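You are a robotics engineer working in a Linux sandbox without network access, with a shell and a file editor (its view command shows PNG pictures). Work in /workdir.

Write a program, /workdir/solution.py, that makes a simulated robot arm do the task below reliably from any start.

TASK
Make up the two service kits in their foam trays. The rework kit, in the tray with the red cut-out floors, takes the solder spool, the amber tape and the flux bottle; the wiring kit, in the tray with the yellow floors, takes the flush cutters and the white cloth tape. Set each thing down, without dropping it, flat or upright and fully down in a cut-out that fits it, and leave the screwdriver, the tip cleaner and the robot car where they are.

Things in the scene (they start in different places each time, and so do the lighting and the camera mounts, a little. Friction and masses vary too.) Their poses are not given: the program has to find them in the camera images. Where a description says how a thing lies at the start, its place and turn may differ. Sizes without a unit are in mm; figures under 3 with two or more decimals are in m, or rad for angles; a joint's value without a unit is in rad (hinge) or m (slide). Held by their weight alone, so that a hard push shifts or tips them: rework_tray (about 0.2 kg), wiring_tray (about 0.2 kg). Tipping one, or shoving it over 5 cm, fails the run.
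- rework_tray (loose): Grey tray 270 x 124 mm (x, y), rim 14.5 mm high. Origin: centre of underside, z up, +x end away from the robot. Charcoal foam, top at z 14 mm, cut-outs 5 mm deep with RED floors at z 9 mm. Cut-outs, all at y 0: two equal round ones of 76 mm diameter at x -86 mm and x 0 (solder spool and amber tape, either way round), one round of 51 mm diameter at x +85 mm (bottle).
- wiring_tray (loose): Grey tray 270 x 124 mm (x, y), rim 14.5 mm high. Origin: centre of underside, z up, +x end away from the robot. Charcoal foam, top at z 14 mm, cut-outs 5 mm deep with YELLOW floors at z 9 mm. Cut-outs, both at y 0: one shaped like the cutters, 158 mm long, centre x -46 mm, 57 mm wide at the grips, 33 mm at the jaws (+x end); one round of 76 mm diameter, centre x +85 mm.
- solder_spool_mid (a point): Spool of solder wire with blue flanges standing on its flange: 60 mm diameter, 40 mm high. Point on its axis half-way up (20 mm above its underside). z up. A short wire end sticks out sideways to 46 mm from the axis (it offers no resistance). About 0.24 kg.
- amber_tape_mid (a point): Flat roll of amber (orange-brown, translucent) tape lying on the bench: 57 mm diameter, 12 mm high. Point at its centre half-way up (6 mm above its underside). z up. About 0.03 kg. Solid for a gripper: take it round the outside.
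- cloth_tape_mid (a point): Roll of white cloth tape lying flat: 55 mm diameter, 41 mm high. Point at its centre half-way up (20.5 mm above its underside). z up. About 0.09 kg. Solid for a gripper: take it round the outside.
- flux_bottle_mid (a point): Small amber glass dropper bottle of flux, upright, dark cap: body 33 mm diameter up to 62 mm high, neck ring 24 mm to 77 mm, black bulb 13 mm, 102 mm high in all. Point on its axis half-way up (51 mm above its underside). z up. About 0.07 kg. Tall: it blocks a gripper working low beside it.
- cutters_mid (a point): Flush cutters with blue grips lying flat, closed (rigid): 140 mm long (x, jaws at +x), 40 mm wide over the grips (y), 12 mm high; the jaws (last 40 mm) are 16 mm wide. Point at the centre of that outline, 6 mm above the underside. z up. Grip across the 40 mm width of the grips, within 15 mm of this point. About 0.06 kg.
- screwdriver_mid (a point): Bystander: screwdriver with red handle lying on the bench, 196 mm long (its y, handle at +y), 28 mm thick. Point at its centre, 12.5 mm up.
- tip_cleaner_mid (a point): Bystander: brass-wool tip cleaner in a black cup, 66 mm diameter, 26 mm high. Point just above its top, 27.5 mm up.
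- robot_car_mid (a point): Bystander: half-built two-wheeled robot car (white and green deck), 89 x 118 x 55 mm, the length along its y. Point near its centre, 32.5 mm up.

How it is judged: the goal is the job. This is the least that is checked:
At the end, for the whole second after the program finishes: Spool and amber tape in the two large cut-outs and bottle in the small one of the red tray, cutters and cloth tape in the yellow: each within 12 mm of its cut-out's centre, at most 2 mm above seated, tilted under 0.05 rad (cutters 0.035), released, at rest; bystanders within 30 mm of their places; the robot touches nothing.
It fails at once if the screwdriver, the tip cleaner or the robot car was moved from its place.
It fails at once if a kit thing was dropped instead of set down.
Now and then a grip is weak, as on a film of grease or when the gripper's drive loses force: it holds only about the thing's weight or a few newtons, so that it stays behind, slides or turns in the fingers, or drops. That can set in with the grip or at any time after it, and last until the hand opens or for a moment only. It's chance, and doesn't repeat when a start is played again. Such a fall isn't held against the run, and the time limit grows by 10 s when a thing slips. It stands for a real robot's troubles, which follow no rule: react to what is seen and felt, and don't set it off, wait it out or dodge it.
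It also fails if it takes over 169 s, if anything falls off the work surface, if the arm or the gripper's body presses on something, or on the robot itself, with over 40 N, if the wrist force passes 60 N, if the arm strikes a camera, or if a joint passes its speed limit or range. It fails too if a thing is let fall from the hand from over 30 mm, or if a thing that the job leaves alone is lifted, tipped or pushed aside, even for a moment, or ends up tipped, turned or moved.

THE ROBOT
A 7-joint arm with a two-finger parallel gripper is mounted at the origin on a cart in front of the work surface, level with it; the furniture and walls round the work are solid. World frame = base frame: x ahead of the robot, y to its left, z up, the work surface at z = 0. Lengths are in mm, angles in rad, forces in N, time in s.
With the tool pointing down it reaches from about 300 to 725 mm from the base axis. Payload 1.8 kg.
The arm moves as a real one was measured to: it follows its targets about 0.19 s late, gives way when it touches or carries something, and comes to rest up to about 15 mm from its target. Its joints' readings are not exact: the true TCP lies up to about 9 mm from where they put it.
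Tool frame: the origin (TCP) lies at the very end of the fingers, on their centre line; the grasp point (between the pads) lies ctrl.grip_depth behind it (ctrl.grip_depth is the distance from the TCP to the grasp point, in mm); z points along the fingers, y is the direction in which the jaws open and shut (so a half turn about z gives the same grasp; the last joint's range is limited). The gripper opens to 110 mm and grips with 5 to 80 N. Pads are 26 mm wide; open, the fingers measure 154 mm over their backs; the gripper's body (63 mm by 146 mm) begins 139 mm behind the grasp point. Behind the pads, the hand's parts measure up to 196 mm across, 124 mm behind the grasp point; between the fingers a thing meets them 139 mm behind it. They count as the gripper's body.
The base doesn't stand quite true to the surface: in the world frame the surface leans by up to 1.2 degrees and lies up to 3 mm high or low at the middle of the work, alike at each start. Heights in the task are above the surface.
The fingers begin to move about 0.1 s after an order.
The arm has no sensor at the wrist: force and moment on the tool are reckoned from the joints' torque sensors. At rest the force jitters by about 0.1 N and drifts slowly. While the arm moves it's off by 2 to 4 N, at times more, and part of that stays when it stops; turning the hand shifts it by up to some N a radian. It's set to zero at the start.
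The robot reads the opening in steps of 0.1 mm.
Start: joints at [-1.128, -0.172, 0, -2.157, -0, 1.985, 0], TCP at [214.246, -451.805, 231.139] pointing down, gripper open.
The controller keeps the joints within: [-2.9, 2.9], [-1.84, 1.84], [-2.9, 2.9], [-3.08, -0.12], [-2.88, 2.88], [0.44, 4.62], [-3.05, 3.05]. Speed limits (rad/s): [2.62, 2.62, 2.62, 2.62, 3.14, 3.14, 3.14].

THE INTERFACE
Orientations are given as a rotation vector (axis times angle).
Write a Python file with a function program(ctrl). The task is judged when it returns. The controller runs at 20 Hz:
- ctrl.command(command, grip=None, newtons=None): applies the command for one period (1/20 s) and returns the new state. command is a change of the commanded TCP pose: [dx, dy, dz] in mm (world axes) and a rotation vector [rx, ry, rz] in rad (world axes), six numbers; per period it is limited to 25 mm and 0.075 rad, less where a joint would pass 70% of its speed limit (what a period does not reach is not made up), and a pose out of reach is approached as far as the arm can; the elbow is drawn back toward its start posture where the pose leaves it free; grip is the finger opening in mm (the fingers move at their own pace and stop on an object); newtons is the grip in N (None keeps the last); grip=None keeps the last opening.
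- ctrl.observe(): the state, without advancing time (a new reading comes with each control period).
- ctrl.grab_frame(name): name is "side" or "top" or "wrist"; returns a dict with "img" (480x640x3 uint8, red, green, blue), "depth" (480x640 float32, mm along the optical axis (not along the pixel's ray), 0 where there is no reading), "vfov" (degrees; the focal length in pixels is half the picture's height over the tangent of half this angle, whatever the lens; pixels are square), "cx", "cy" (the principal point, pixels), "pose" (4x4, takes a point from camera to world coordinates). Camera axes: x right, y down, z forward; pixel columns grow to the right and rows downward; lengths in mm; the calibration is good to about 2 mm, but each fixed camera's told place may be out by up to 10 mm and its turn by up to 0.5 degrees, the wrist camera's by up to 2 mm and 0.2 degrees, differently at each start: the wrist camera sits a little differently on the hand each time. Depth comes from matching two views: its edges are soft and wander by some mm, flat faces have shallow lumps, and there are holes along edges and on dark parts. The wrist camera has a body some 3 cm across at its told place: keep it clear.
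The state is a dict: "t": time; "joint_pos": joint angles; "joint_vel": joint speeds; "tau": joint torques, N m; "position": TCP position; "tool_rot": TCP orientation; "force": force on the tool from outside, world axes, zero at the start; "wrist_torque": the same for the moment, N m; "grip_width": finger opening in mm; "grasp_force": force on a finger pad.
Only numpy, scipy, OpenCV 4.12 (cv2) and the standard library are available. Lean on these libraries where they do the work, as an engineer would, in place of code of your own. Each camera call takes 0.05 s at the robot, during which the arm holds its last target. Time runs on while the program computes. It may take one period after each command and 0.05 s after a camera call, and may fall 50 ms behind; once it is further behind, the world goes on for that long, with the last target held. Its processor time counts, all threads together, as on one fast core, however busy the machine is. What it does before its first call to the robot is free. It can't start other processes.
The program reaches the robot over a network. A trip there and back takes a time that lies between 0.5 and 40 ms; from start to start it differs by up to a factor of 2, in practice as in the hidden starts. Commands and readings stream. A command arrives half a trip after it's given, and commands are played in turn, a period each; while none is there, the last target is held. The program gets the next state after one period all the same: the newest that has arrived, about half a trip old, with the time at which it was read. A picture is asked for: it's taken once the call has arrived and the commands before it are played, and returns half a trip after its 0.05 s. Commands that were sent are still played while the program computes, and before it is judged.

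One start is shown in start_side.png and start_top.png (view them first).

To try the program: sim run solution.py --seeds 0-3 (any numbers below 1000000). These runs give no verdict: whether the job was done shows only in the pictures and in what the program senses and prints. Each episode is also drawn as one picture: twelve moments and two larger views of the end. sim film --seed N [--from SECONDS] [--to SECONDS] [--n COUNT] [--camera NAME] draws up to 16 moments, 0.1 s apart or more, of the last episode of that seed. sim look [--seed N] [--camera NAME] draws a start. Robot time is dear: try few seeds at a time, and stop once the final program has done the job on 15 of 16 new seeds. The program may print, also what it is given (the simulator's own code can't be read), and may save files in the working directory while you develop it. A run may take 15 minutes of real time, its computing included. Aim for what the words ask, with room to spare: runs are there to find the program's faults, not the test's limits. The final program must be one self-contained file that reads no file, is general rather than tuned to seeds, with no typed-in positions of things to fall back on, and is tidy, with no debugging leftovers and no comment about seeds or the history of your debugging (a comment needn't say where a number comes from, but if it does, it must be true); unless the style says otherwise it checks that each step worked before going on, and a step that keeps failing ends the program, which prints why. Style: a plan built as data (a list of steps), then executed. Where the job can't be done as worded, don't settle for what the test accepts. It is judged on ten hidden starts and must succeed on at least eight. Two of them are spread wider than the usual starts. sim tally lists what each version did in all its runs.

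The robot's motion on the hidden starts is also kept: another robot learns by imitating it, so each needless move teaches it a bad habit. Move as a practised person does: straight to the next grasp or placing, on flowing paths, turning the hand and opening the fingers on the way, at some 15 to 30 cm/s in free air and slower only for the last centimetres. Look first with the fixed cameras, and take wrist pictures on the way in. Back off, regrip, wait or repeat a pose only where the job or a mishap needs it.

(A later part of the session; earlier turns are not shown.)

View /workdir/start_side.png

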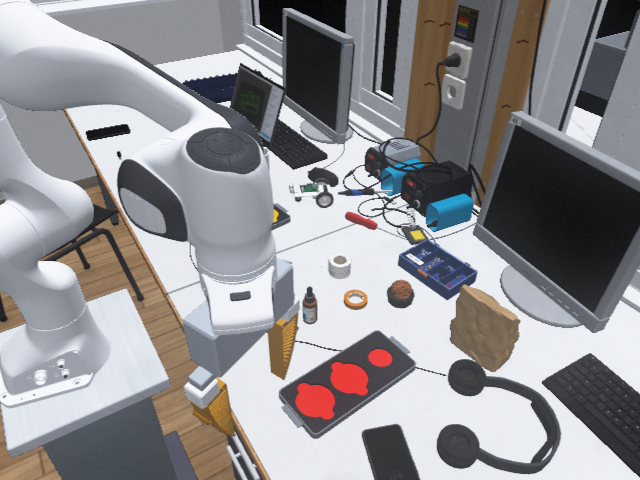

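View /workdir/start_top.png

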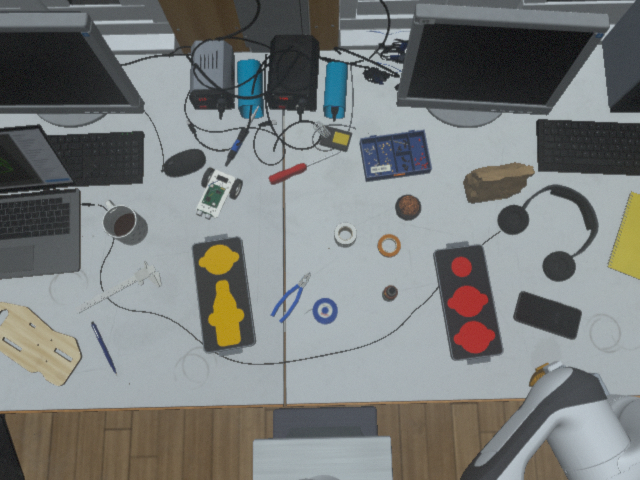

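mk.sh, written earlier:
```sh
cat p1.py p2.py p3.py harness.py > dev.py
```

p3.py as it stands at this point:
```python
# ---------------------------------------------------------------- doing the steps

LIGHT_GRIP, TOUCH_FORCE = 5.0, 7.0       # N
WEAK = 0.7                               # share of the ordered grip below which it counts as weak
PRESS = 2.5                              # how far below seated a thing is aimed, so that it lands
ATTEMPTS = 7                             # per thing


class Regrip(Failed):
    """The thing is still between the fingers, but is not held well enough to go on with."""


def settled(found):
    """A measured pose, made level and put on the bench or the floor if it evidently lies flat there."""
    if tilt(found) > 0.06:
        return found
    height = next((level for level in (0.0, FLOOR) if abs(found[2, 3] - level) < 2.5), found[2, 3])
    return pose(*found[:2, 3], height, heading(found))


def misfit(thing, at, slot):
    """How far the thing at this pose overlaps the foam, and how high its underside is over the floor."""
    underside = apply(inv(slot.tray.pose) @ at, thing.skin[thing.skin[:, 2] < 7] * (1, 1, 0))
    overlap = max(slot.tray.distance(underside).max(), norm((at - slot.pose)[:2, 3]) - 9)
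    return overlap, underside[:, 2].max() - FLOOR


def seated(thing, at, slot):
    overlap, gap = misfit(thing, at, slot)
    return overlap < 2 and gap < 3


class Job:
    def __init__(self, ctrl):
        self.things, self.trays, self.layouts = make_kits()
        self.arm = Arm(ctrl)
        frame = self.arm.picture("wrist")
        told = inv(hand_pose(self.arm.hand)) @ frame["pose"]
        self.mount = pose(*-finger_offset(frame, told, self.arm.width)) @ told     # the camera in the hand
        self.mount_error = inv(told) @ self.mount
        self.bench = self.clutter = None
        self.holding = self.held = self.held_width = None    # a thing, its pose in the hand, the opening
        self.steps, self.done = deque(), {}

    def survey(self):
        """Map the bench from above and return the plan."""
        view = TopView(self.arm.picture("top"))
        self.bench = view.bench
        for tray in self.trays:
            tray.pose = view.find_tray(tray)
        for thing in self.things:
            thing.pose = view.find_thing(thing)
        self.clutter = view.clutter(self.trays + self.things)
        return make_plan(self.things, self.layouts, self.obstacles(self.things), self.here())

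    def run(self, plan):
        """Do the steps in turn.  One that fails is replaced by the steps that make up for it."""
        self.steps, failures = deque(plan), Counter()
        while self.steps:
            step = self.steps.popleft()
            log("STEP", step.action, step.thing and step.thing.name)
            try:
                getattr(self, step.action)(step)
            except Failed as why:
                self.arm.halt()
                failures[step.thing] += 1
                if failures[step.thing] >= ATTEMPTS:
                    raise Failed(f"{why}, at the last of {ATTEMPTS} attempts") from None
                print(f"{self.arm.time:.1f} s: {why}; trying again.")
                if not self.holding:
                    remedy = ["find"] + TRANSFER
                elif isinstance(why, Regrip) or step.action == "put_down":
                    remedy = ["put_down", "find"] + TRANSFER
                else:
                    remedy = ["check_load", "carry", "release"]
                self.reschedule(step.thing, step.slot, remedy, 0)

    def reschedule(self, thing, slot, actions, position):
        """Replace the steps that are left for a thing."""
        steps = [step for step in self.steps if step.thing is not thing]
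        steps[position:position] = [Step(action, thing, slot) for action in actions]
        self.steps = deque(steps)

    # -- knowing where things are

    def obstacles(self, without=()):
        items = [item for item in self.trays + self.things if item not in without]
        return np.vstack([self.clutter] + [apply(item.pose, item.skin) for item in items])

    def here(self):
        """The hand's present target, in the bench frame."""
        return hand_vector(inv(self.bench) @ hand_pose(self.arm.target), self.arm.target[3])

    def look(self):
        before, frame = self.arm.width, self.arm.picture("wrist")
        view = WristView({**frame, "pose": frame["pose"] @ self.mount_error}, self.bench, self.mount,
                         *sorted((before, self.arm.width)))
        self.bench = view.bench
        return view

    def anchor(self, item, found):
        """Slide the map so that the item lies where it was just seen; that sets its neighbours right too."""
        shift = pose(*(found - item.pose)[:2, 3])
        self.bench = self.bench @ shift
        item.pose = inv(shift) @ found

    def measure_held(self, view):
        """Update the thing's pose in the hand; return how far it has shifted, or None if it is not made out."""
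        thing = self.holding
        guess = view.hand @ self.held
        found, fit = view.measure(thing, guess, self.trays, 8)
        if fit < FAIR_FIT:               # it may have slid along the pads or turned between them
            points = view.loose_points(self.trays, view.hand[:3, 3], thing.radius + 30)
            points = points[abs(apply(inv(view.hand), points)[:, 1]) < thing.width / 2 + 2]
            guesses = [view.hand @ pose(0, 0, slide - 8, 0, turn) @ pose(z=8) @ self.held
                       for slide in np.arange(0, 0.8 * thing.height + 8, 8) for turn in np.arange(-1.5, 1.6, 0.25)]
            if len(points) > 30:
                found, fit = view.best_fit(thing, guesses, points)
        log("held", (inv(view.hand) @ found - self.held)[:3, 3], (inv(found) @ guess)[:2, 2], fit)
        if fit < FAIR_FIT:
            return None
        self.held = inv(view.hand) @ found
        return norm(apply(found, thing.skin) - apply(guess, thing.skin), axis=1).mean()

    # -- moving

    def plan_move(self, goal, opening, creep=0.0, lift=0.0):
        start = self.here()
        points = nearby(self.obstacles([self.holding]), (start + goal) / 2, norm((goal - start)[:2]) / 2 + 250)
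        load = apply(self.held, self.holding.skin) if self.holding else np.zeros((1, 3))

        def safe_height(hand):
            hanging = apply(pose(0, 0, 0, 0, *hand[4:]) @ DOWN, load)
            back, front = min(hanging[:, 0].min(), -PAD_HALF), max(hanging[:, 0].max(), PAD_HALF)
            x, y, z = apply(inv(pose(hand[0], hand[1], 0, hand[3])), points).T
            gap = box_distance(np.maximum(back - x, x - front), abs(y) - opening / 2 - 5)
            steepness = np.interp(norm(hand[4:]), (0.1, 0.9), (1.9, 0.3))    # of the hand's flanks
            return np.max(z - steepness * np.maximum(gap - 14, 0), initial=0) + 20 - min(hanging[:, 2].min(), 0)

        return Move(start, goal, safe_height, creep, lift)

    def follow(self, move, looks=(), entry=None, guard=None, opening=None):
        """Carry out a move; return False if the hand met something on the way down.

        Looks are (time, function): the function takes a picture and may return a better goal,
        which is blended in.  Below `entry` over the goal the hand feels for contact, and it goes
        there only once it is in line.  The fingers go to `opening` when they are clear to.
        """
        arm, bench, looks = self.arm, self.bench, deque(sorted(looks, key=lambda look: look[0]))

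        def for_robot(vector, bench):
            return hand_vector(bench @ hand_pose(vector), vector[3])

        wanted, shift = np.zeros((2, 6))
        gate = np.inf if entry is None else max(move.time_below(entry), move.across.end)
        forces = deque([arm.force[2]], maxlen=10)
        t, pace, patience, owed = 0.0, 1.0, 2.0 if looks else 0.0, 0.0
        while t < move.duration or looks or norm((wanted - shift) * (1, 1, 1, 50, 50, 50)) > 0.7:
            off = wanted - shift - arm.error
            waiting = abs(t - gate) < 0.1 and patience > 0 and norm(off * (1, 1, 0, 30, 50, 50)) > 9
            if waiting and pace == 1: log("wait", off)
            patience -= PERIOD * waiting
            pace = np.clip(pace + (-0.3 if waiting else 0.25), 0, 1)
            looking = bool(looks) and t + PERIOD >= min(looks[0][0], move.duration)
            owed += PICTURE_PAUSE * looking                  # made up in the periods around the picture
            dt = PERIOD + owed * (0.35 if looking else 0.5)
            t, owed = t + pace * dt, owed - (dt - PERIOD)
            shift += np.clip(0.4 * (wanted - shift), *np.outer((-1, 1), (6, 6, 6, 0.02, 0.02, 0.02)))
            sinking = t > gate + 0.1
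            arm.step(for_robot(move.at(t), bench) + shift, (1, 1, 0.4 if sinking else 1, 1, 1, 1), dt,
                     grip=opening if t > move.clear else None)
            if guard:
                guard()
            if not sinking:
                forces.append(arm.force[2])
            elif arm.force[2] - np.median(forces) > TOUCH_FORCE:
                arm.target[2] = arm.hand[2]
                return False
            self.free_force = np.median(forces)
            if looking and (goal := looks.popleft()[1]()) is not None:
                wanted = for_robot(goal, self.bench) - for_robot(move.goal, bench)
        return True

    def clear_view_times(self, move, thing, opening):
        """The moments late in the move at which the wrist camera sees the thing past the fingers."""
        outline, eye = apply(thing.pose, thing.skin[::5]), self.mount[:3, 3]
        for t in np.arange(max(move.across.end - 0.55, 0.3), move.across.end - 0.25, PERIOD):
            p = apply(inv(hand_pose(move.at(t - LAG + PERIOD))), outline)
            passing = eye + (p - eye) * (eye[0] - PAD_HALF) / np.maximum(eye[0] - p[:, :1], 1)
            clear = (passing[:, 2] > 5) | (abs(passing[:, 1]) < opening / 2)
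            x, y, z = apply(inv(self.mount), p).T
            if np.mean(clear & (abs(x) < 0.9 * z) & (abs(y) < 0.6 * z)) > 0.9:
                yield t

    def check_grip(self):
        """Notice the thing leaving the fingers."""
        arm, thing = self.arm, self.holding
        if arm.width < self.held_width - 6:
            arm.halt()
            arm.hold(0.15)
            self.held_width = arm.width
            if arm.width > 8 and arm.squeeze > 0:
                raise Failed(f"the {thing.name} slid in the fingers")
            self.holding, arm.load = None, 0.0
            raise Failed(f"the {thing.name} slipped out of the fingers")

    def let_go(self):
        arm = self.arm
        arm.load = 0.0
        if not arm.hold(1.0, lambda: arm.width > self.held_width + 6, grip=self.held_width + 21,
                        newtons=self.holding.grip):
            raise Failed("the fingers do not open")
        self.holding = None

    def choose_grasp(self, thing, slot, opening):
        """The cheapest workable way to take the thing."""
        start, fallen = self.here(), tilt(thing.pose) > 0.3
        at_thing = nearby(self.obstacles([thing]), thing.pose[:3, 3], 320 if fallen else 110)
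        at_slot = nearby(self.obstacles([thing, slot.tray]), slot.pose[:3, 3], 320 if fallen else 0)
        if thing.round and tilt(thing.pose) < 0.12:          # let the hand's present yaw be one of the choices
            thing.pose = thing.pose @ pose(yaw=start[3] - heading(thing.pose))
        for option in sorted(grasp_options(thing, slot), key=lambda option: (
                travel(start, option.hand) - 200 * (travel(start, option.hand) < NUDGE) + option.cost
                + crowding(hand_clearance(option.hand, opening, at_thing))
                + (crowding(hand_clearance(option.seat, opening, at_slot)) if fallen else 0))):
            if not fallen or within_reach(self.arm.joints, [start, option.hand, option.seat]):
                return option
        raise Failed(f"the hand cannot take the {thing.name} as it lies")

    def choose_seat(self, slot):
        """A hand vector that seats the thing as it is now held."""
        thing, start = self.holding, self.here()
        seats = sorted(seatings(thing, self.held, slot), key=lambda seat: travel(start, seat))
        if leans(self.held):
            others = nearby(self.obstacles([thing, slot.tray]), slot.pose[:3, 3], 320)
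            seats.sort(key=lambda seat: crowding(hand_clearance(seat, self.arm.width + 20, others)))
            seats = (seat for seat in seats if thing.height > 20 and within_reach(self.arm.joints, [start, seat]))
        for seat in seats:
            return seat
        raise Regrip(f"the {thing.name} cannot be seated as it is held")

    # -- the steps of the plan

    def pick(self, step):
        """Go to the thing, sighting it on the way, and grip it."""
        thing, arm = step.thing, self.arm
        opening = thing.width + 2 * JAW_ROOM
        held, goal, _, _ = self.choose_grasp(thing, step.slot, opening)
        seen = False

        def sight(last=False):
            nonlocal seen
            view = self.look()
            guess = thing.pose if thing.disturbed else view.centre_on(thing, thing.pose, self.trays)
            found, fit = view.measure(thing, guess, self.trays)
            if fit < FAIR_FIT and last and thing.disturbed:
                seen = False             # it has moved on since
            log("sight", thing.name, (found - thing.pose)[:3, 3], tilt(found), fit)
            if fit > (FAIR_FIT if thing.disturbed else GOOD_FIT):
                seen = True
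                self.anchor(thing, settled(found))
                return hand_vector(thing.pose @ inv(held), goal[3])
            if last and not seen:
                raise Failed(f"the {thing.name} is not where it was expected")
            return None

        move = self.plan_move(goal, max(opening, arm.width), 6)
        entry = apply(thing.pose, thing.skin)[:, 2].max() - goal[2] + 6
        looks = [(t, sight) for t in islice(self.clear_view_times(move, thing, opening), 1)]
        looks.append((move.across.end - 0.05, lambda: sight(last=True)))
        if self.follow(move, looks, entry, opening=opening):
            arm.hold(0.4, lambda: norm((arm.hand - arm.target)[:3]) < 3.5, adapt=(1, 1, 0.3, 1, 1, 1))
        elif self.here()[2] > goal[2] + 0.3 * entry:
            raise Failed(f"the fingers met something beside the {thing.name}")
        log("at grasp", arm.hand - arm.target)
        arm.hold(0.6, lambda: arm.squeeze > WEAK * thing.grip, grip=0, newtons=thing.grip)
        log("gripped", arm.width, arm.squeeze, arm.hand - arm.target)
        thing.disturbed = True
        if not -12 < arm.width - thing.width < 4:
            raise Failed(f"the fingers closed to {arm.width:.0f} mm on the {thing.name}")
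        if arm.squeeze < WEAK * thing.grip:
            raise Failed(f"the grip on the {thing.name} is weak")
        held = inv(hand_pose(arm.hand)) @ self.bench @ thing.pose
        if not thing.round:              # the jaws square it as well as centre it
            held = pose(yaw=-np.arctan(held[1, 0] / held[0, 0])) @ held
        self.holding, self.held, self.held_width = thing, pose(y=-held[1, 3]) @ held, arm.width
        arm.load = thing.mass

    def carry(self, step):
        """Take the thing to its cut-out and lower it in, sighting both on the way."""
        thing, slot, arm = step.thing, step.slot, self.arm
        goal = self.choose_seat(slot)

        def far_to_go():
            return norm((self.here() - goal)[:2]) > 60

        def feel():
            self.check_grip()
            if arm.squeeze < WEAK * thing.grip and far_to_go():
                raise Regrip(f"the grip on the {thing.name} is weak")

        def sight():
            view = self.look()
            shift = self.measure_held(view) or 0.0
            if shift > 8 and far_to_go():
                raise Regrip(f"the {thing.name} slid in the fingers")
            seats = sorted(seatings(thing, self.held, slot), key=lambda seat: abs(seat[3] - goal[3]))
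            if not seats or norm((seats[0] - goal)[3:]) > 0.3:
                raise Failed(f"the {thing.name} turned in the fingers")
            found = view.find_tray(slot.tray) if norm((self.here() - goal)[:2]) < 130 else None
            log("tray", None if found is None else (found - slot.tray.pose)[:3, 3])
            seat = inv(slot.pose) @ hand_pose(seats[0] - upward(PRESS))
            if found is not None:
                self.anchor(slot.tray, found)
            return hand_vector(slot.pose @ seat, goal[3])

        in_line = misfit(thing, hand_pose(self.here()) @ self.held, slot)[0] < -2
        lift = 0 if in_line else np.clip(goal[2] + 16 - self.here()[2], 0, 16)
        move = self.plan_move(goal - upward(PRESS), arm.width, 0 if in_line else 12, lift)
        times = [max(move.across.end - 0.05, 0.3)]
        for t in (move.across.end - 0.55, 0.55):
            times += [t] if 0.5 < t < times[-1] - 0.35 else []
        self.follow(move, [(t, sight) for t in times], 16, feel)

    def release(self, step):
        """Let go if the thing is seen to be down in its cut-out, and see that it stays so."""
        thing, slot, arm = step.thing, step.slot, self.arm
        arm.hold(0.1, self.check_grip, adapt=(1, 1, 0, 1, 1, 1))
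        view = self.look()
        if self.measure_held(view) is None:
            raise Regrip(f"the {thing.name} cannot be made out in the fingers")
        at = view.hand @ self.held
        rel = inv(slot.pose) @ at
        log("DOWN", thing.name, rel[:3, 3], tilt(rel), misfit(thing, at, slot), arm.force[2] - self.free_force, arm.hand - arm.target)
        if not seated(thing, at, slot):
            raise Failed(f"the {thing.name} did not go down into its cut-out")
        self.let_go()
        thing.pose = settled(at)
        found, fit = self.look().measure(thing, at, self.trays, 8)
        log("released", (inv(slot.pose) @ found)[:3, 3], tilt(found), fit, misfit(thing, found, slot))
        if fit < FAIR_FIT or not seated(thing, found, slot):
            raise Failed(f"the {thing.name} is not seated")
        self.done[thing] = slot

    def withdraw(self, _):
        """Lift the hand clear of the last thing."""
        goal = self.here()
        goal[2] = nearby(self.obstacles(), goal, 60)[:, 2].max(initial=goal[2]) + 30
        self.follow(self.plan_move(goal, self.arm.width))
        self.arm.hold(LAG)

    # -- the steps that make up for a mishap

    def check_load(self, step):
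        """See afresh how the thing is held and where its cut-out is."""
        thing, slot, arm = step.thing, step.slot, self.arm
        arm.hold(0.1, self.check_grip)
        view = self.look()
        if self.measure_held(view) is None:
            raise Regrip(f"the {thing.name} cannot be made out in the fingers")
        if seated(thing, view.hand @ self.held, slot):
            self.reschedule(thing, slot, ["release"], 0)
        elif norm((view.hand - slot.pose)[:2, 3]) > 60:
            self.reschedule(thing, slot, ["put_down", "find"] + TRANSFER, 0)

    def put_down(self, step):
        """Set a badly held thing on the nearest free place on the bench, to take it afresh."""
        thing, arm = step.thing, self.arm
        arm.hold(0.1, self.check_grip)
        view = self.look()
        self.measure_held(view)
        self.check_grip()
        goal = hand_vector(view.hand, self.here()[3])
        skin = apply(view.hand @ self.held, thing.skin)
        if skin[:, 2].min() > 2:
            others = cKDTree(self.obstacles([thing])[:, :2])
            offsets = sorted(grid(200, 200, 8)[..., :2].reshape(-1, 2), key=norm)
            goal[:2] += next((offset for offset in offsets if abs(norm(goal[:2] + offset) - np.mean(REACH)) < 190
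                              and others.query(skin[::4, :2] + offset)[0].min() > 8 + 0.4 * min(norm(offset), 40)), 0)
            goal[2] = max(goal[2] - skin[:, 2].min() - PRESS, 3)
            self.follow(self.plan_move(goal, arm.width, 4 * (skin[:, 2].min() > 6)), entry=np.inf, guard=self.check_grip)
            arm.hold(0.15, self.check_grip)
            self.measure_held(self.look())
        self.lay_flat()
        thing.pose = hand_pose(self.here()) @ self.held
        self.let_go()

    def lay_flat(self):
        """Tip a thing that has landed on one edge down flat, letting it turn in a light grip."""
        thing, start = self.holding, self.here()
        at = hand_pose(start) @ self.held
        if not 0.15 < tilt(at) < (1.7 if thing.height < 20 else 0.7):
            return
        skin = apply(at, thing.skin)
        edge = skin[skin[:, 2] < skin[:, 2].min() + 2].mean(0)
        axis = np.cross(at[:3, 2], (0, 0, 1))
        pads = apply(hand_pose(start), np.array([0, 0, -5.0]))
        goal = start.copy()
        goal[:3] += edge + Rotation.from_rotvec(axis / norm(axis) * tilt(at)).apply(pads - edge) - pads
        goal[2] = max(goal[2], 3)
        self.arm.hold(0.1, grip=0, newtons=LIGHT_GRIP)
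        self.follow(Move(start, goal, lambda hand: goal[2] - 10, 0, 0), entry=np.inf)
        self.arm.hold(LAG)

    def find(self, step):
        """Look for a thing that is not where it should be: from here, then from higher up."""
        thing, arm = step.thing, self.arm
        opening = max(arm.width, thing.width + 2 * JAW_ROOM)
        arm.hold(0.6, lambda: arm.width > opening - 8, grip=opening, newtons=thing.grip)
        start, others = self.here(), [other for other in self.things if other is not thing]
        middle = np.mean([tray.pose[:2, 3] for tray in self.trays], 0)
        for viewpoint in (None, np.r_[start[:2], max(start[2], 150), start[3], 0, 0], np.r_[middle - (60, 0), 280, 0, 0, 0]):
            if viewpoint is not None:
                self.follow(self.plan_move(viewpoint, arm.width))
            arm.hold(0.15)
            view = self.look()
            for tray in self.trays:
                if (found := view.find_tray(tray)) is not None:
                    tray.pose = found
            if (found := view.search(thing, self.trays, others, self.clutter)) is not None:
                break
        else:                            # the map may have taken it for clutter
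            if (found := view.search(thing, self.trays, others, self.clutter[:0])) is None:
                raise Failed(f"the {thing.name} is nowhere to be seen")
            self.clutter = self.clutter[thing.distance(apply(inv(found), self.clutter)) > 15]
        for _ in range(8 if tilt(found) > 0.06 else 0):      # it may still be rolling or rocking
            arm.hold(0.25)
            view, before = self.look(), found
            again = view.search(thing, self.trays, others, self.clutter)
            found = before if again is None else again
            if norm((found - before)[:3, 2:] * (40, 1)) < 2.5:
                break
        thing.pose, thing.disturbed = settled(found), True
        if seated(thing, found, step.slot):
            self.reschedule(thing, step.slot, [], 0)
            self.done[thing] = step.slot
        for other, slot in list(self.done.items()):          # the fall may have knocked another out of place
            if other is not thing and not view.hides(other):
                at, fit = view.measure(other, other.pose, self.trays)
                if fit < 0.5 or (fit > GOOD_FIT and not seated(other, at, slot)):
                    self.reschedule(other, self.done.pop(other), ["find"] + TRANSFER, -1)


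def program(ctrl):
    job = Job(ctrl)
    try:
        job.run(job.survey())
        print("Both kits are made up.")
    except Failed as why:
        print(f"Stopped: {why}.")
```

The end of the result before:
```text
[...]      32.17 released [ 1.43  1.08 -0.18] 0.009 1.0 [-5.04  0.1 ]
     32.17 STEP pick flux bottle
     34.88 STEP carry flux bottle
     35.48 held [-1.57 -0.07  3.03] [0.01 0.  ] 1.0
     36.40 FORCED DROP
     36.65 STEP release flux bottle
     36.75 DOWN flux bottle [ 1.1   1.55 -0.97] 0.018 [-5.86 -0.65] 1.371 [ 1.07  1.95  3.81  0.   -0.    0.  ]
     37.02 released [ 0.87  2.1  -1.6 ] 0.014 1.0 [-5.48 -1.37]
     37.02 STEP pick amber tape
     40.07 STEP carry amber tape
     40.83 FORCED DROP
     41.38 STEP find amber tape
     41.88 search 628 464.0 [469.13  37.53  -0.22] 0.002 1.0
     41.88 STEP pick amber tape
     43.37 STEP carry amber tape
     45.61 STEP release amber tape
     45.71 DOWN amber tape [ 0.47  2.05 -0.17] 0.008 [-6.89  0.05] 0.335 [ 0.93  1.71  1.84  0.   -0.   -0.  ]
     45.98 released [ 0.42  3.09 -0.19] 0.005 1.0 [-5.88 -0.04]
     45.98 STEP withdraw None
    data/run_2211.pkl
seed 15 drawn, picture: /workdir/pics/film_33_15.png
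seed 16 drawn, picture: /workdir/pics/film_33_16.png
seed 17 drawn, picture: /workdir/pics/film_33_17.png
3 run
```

```bash
cd /workdir; python3 - <<'E'
def rep(a,b):
    global s
    assert a in s,a
    s=s.replace(a,b)
s=open('p3.py').read()
rep("gap < 3\n","gap < 2.6\n")
a=s.index("        for option in sorted(grasp_options(thing, slot)");b=s.index('        raise Failed(f"the hand cannot take')
s=s[:a]+'''
        def cost(option):
            reach = travel(start, option.hand)
            return (reach + 200 * (reach > NUDGE) + option.cost + crowding(hand_clearance(option.hand, opening, at_thing))
                    + (crowding(hand_clearance(option.seat, opening, at_slot)) if fallen else 0))

        ends = [thing.pose]
        if tilt(thing.pose) > 1.2 and thing.height < thing.width:    # a roll on its side may go either end up
            ends.append(thing.pose @ pose(z=thing.height) @ DOWN)
        for end in ends:
            thing.pose = end
            for option in sorted(grasp_options(thing, slot), key=cost):
                if not fallen or within_reach(self.arm.joints, [start, option.hand, option.seat]):
                    return option
'''+s[b:]
rep('''            for tray in self.trays:
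                if (found := view.find_tray(tray)) is not None:
                    tray.pose = found
''','''            self.update_trays(view)
''')
rep('''    def measure_held(''','''    def update_trays(self, view):
        """Put the trays, and what is in them, where they are seen."""
        for tray in self.trays:
            if (found := view.find_tray(tray)) is not None:
                for thing in (thing for thing, slot in self.done.items() if slot.tray is tray):
                    thing.pose = found @ inv(tray.pose) @ thing.pose
                tray.pose = found

    def measure_held(''')
rep("if other is not thing and not view.hides(other):","if other is not thing and norm((other.pose - found)[:2, 3]) < 200 and not view.hides(other):")
open('p3.py','w').write(s)
E
sh mk.sh; (cat dev.py; cat <<'E'
import random as _r
_mp = make_plan
def make_plan(*a):
    p = _mp(*a); return [s for s in p if s.thing is None or s.thing.name == 'cutters']
_st = dict(n=0, at=None, dur=_r.choice([.15,.3,1.5]))
Cutters.grip_x = -30.0
_log = log
def log(*a):
    _log(*a)
    if a[0] == 'STEP' and a[1] == 'carry' and not _st['n']:
        _st.update(n=1, at=_rec['t'] + .8); Cutters.grip_x = -11.0
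_cmd = _Spy.command
def _command(s, cmd, **k):
    if _st['n'] == 1 and _rec['t'] > _st['at']:
        _st['n'] = 2; _st['w'] = _rec['states'][-1][2]['grip_width']; _log('LOOSEN', _st['dur'])
    if _st['n'] == 2:
        sq = _rec['states'][-1][2]['grasp_force']
        if _rec['t'] > _st['at'] + .3 + _st['dur']: _st['n'] = 3; k = dict(grip=0)
        else: k = dict(grip=_st['w'] + 1.55)
    return _cmd(s, cmd, **k)
_Spy.command = _command
E
) > devturn.py; sim run devturn.py --seeds 18-20 > o.txt; grep -vE '  ?[0-9.]+ (tray|at grasp|wait|sight)|printed' o.txt
```

View /workdir/pics/film_33_15.png

```text
seed 18: ran (16.11 s, 0.46 s of it while the program computed)
  peaks (forces smoothed over 0.04 s; joint_speed as a share of its limit): {'wrist_N': 2.67, 'joint_speed': 0.35}
    5.0 s: the grip on the cutters is weak; trying again.
    Both kits are made up.
      0.00 STEP pick cutters
      4.07 gripped 37.26 20.003 [ 0.08  0.37 -2.05 -0.    0.   -0.  ]
      4.07 STEP carry cutters
      4.67 held [-0.96  0.37  1.14] [-0.   -0.01] 0.953
      4.88 LOOSEN 0.3
      5.03 STEP put_down cutters
      5.13 held [-0.46 -0.74  0.63] [-0.02  0.  ] 0.929
      6.80 held [ 1.05  0.45 -0.33] [ 0.01 -0.  ] 1.0
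      7.08 STEP find cutters
      7.28 search 1229 878.0 [477.69  31.38  -0.69] 0.009 1.0
      7.28 STEP pick cutters
      9.48 gripped 35.532 19.886 [ 0.73  0.3  -1.53  0.   -0.    0.  ]
      9.48 STEP carry cutters
     10.08 held [0.79 0.58 1.32] [-0.01 -0.  ] 0.91
     12.26 held [-0.93 -1.26  0.08] [ 0. -0.] 0.939
     12.78 held [0.5  1.21 0.12] [-0.01  0.01] 0.981
     13.39 STEP release cutters
     13.49 held [ 1.4  -0.63 -0.28] [ 0. -0.] 1.0
     13.49 DOWN cutters [-2.31  0.36 -0.32] 0.006 [-6.66 -0.12] 0.99 [-0.77  0.86  1.72 -0.   -0.   -0.  ]
     13.76 released [-2.98 -0.31 -0.63] 0.005 1.0 [-6.01 -0.32]
     13.76 STEP withdraw None
    data/run_2287.pkl
seed 19: ran (13.97 s, 0.47 s of it while the program computed)
  peaks (forces smoothed over 0.04 s; joint_speed as a share of its limit): {'wrist_N': 2.86, 'joint_speed': 0.35}
    5.5 s: the grip on the cutters is weak; trying again.
    Both kits are made up.
      0.00 STEP pick cutters
      4.51 gripped 37.26 19.998 [-0.58 -1.99 -0.44  0.   -0.01  0.  ]
      4.51 STEP carry cutters
      5.11 held [-1.86 -0.81  0.33] [-0.    0.01] 0.889
      5.34 LOOSEN 0.15
      5.49 STEP put_down cutters
      5.59 held [0.31 0.3  0.52] [-0.02 -0.  ] 0.929
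      7.08 held [ 1.26 -0.31  0.03] [-0. -0.] 1.0
      7.35 STEP find cutters
      7.55 search 1387 863.0 [442.72 144.31  -0.71] 0.001 1.0
      7.55 STEP pick cutters
      9.31 gripped 35.748 19.916 [ 1.29  0.25 -1.32  0.   -0.    0.  ]
      9.31 STEP carry cutters
     10.01 held [-2.76 -0.03  0.87] [-0.  0.] 0.962
     10.54 held [ 1.05  0.37 -0.12] [-0.  0.] 0.933
     11.22 STEP release cutters
     11.32 held [ 1.54  0.87 -0.03] [ 0.   -0.01] 1.0
     11.32 DOWN cutters [ 2.07  0.34 -0.38] 0.014 [-6.9   0.14] 2.639 [ 0.51  1.27  1.95  0.   -0.    0.  ]
     11.59 released [ 0.51  1.55 -0.43] 0.006 0.992 [-7.36 -0.06]
     11.59 STEP withdraw None
    data/run_2289.pkl
seed 20: ran (18.27 s, 1.02 s of it while the program computed)
  peaks (forces smoothed over 0.04 s; joint_speed as a share of its limit): {'wrist_N': 6.52, 'joint_speed': 0.3}
    4.3 s: the fingers met something beside the cutters; trying again.
    9.0 s: the grip on the cutters is weak; trying again.
    Both kits are made up.
      0.00 STEP pick cutters
      4.26 STEP find cutters
      4.46 search 1450 855.0 [592.57  83.2    8.5 ] 0.093 0.729
      5.95 search 546 319.0 [592.52  88.27  -0.83] 0.009 0.949
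      5.95 STEP pick cutters
      8.04 gripped 37.152 20.0 [ 0.85  0.15 -0.77  0.   -0.    0.  ]
      8.04 STEP carry cutters
      8.64 held [-4.93  0.21  0.78] [-0.01  0.  ] 0.921
      8.88 LOOSEN 0.15
      9.03 STEP put_down cutters
      9.12 held [ 0.42 -0.43  0.56] [-0.01 -0.01] 0.923
     10.60 held [ 1.67  0.04 -0.25] [0. 0.] 0.972
     10.88 STEP find cutters
     11.08 search 1404 903.0 [573.52 108.52  -0.57] 0.0 1.0
     11.08 STEP pick cutters
     12.89 gripped 36.072 20.0 [-0.07  0.84 -0.17  0.   -0.    0.  ]
     12.89 STEP carry cutters
     13.49 held [-1.25 -0.03  0.74] [-0. -0.] 0.895
     14.37 held [ 0.15  0.01 -0.05] [-0.    0.01] 0.922
     14.89 held [-0.33 -0.54  0.07] [ 0.   -0.01] 0.952
     15.53 STEP release cutters
     15.62 held [ 0.11  0.41 -0.22] [ 0.01 -0.01] 0.982
     15.62 DOWN cutters [ 0.54 -0.4  -0.23] 0.011 [-8.32  0.47] 1.103 [ 0.56  0.34  2.05  0.   -0.    0.  ]
     15.90 released [ 1.19  0.85 -0.35] 0.006 0.983 [-6.86  0.06]
     15.90 STEP withdraw None
    data/run_2288.pkl
seed 18 drawn, picture: /workdir/pics/film_36_18.png
seed 19 drawn, picture: /workdir/pics/film_36_19.png
seed 20 drawn, picture: /workdir/pics/film_36_20.png
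3 run
```

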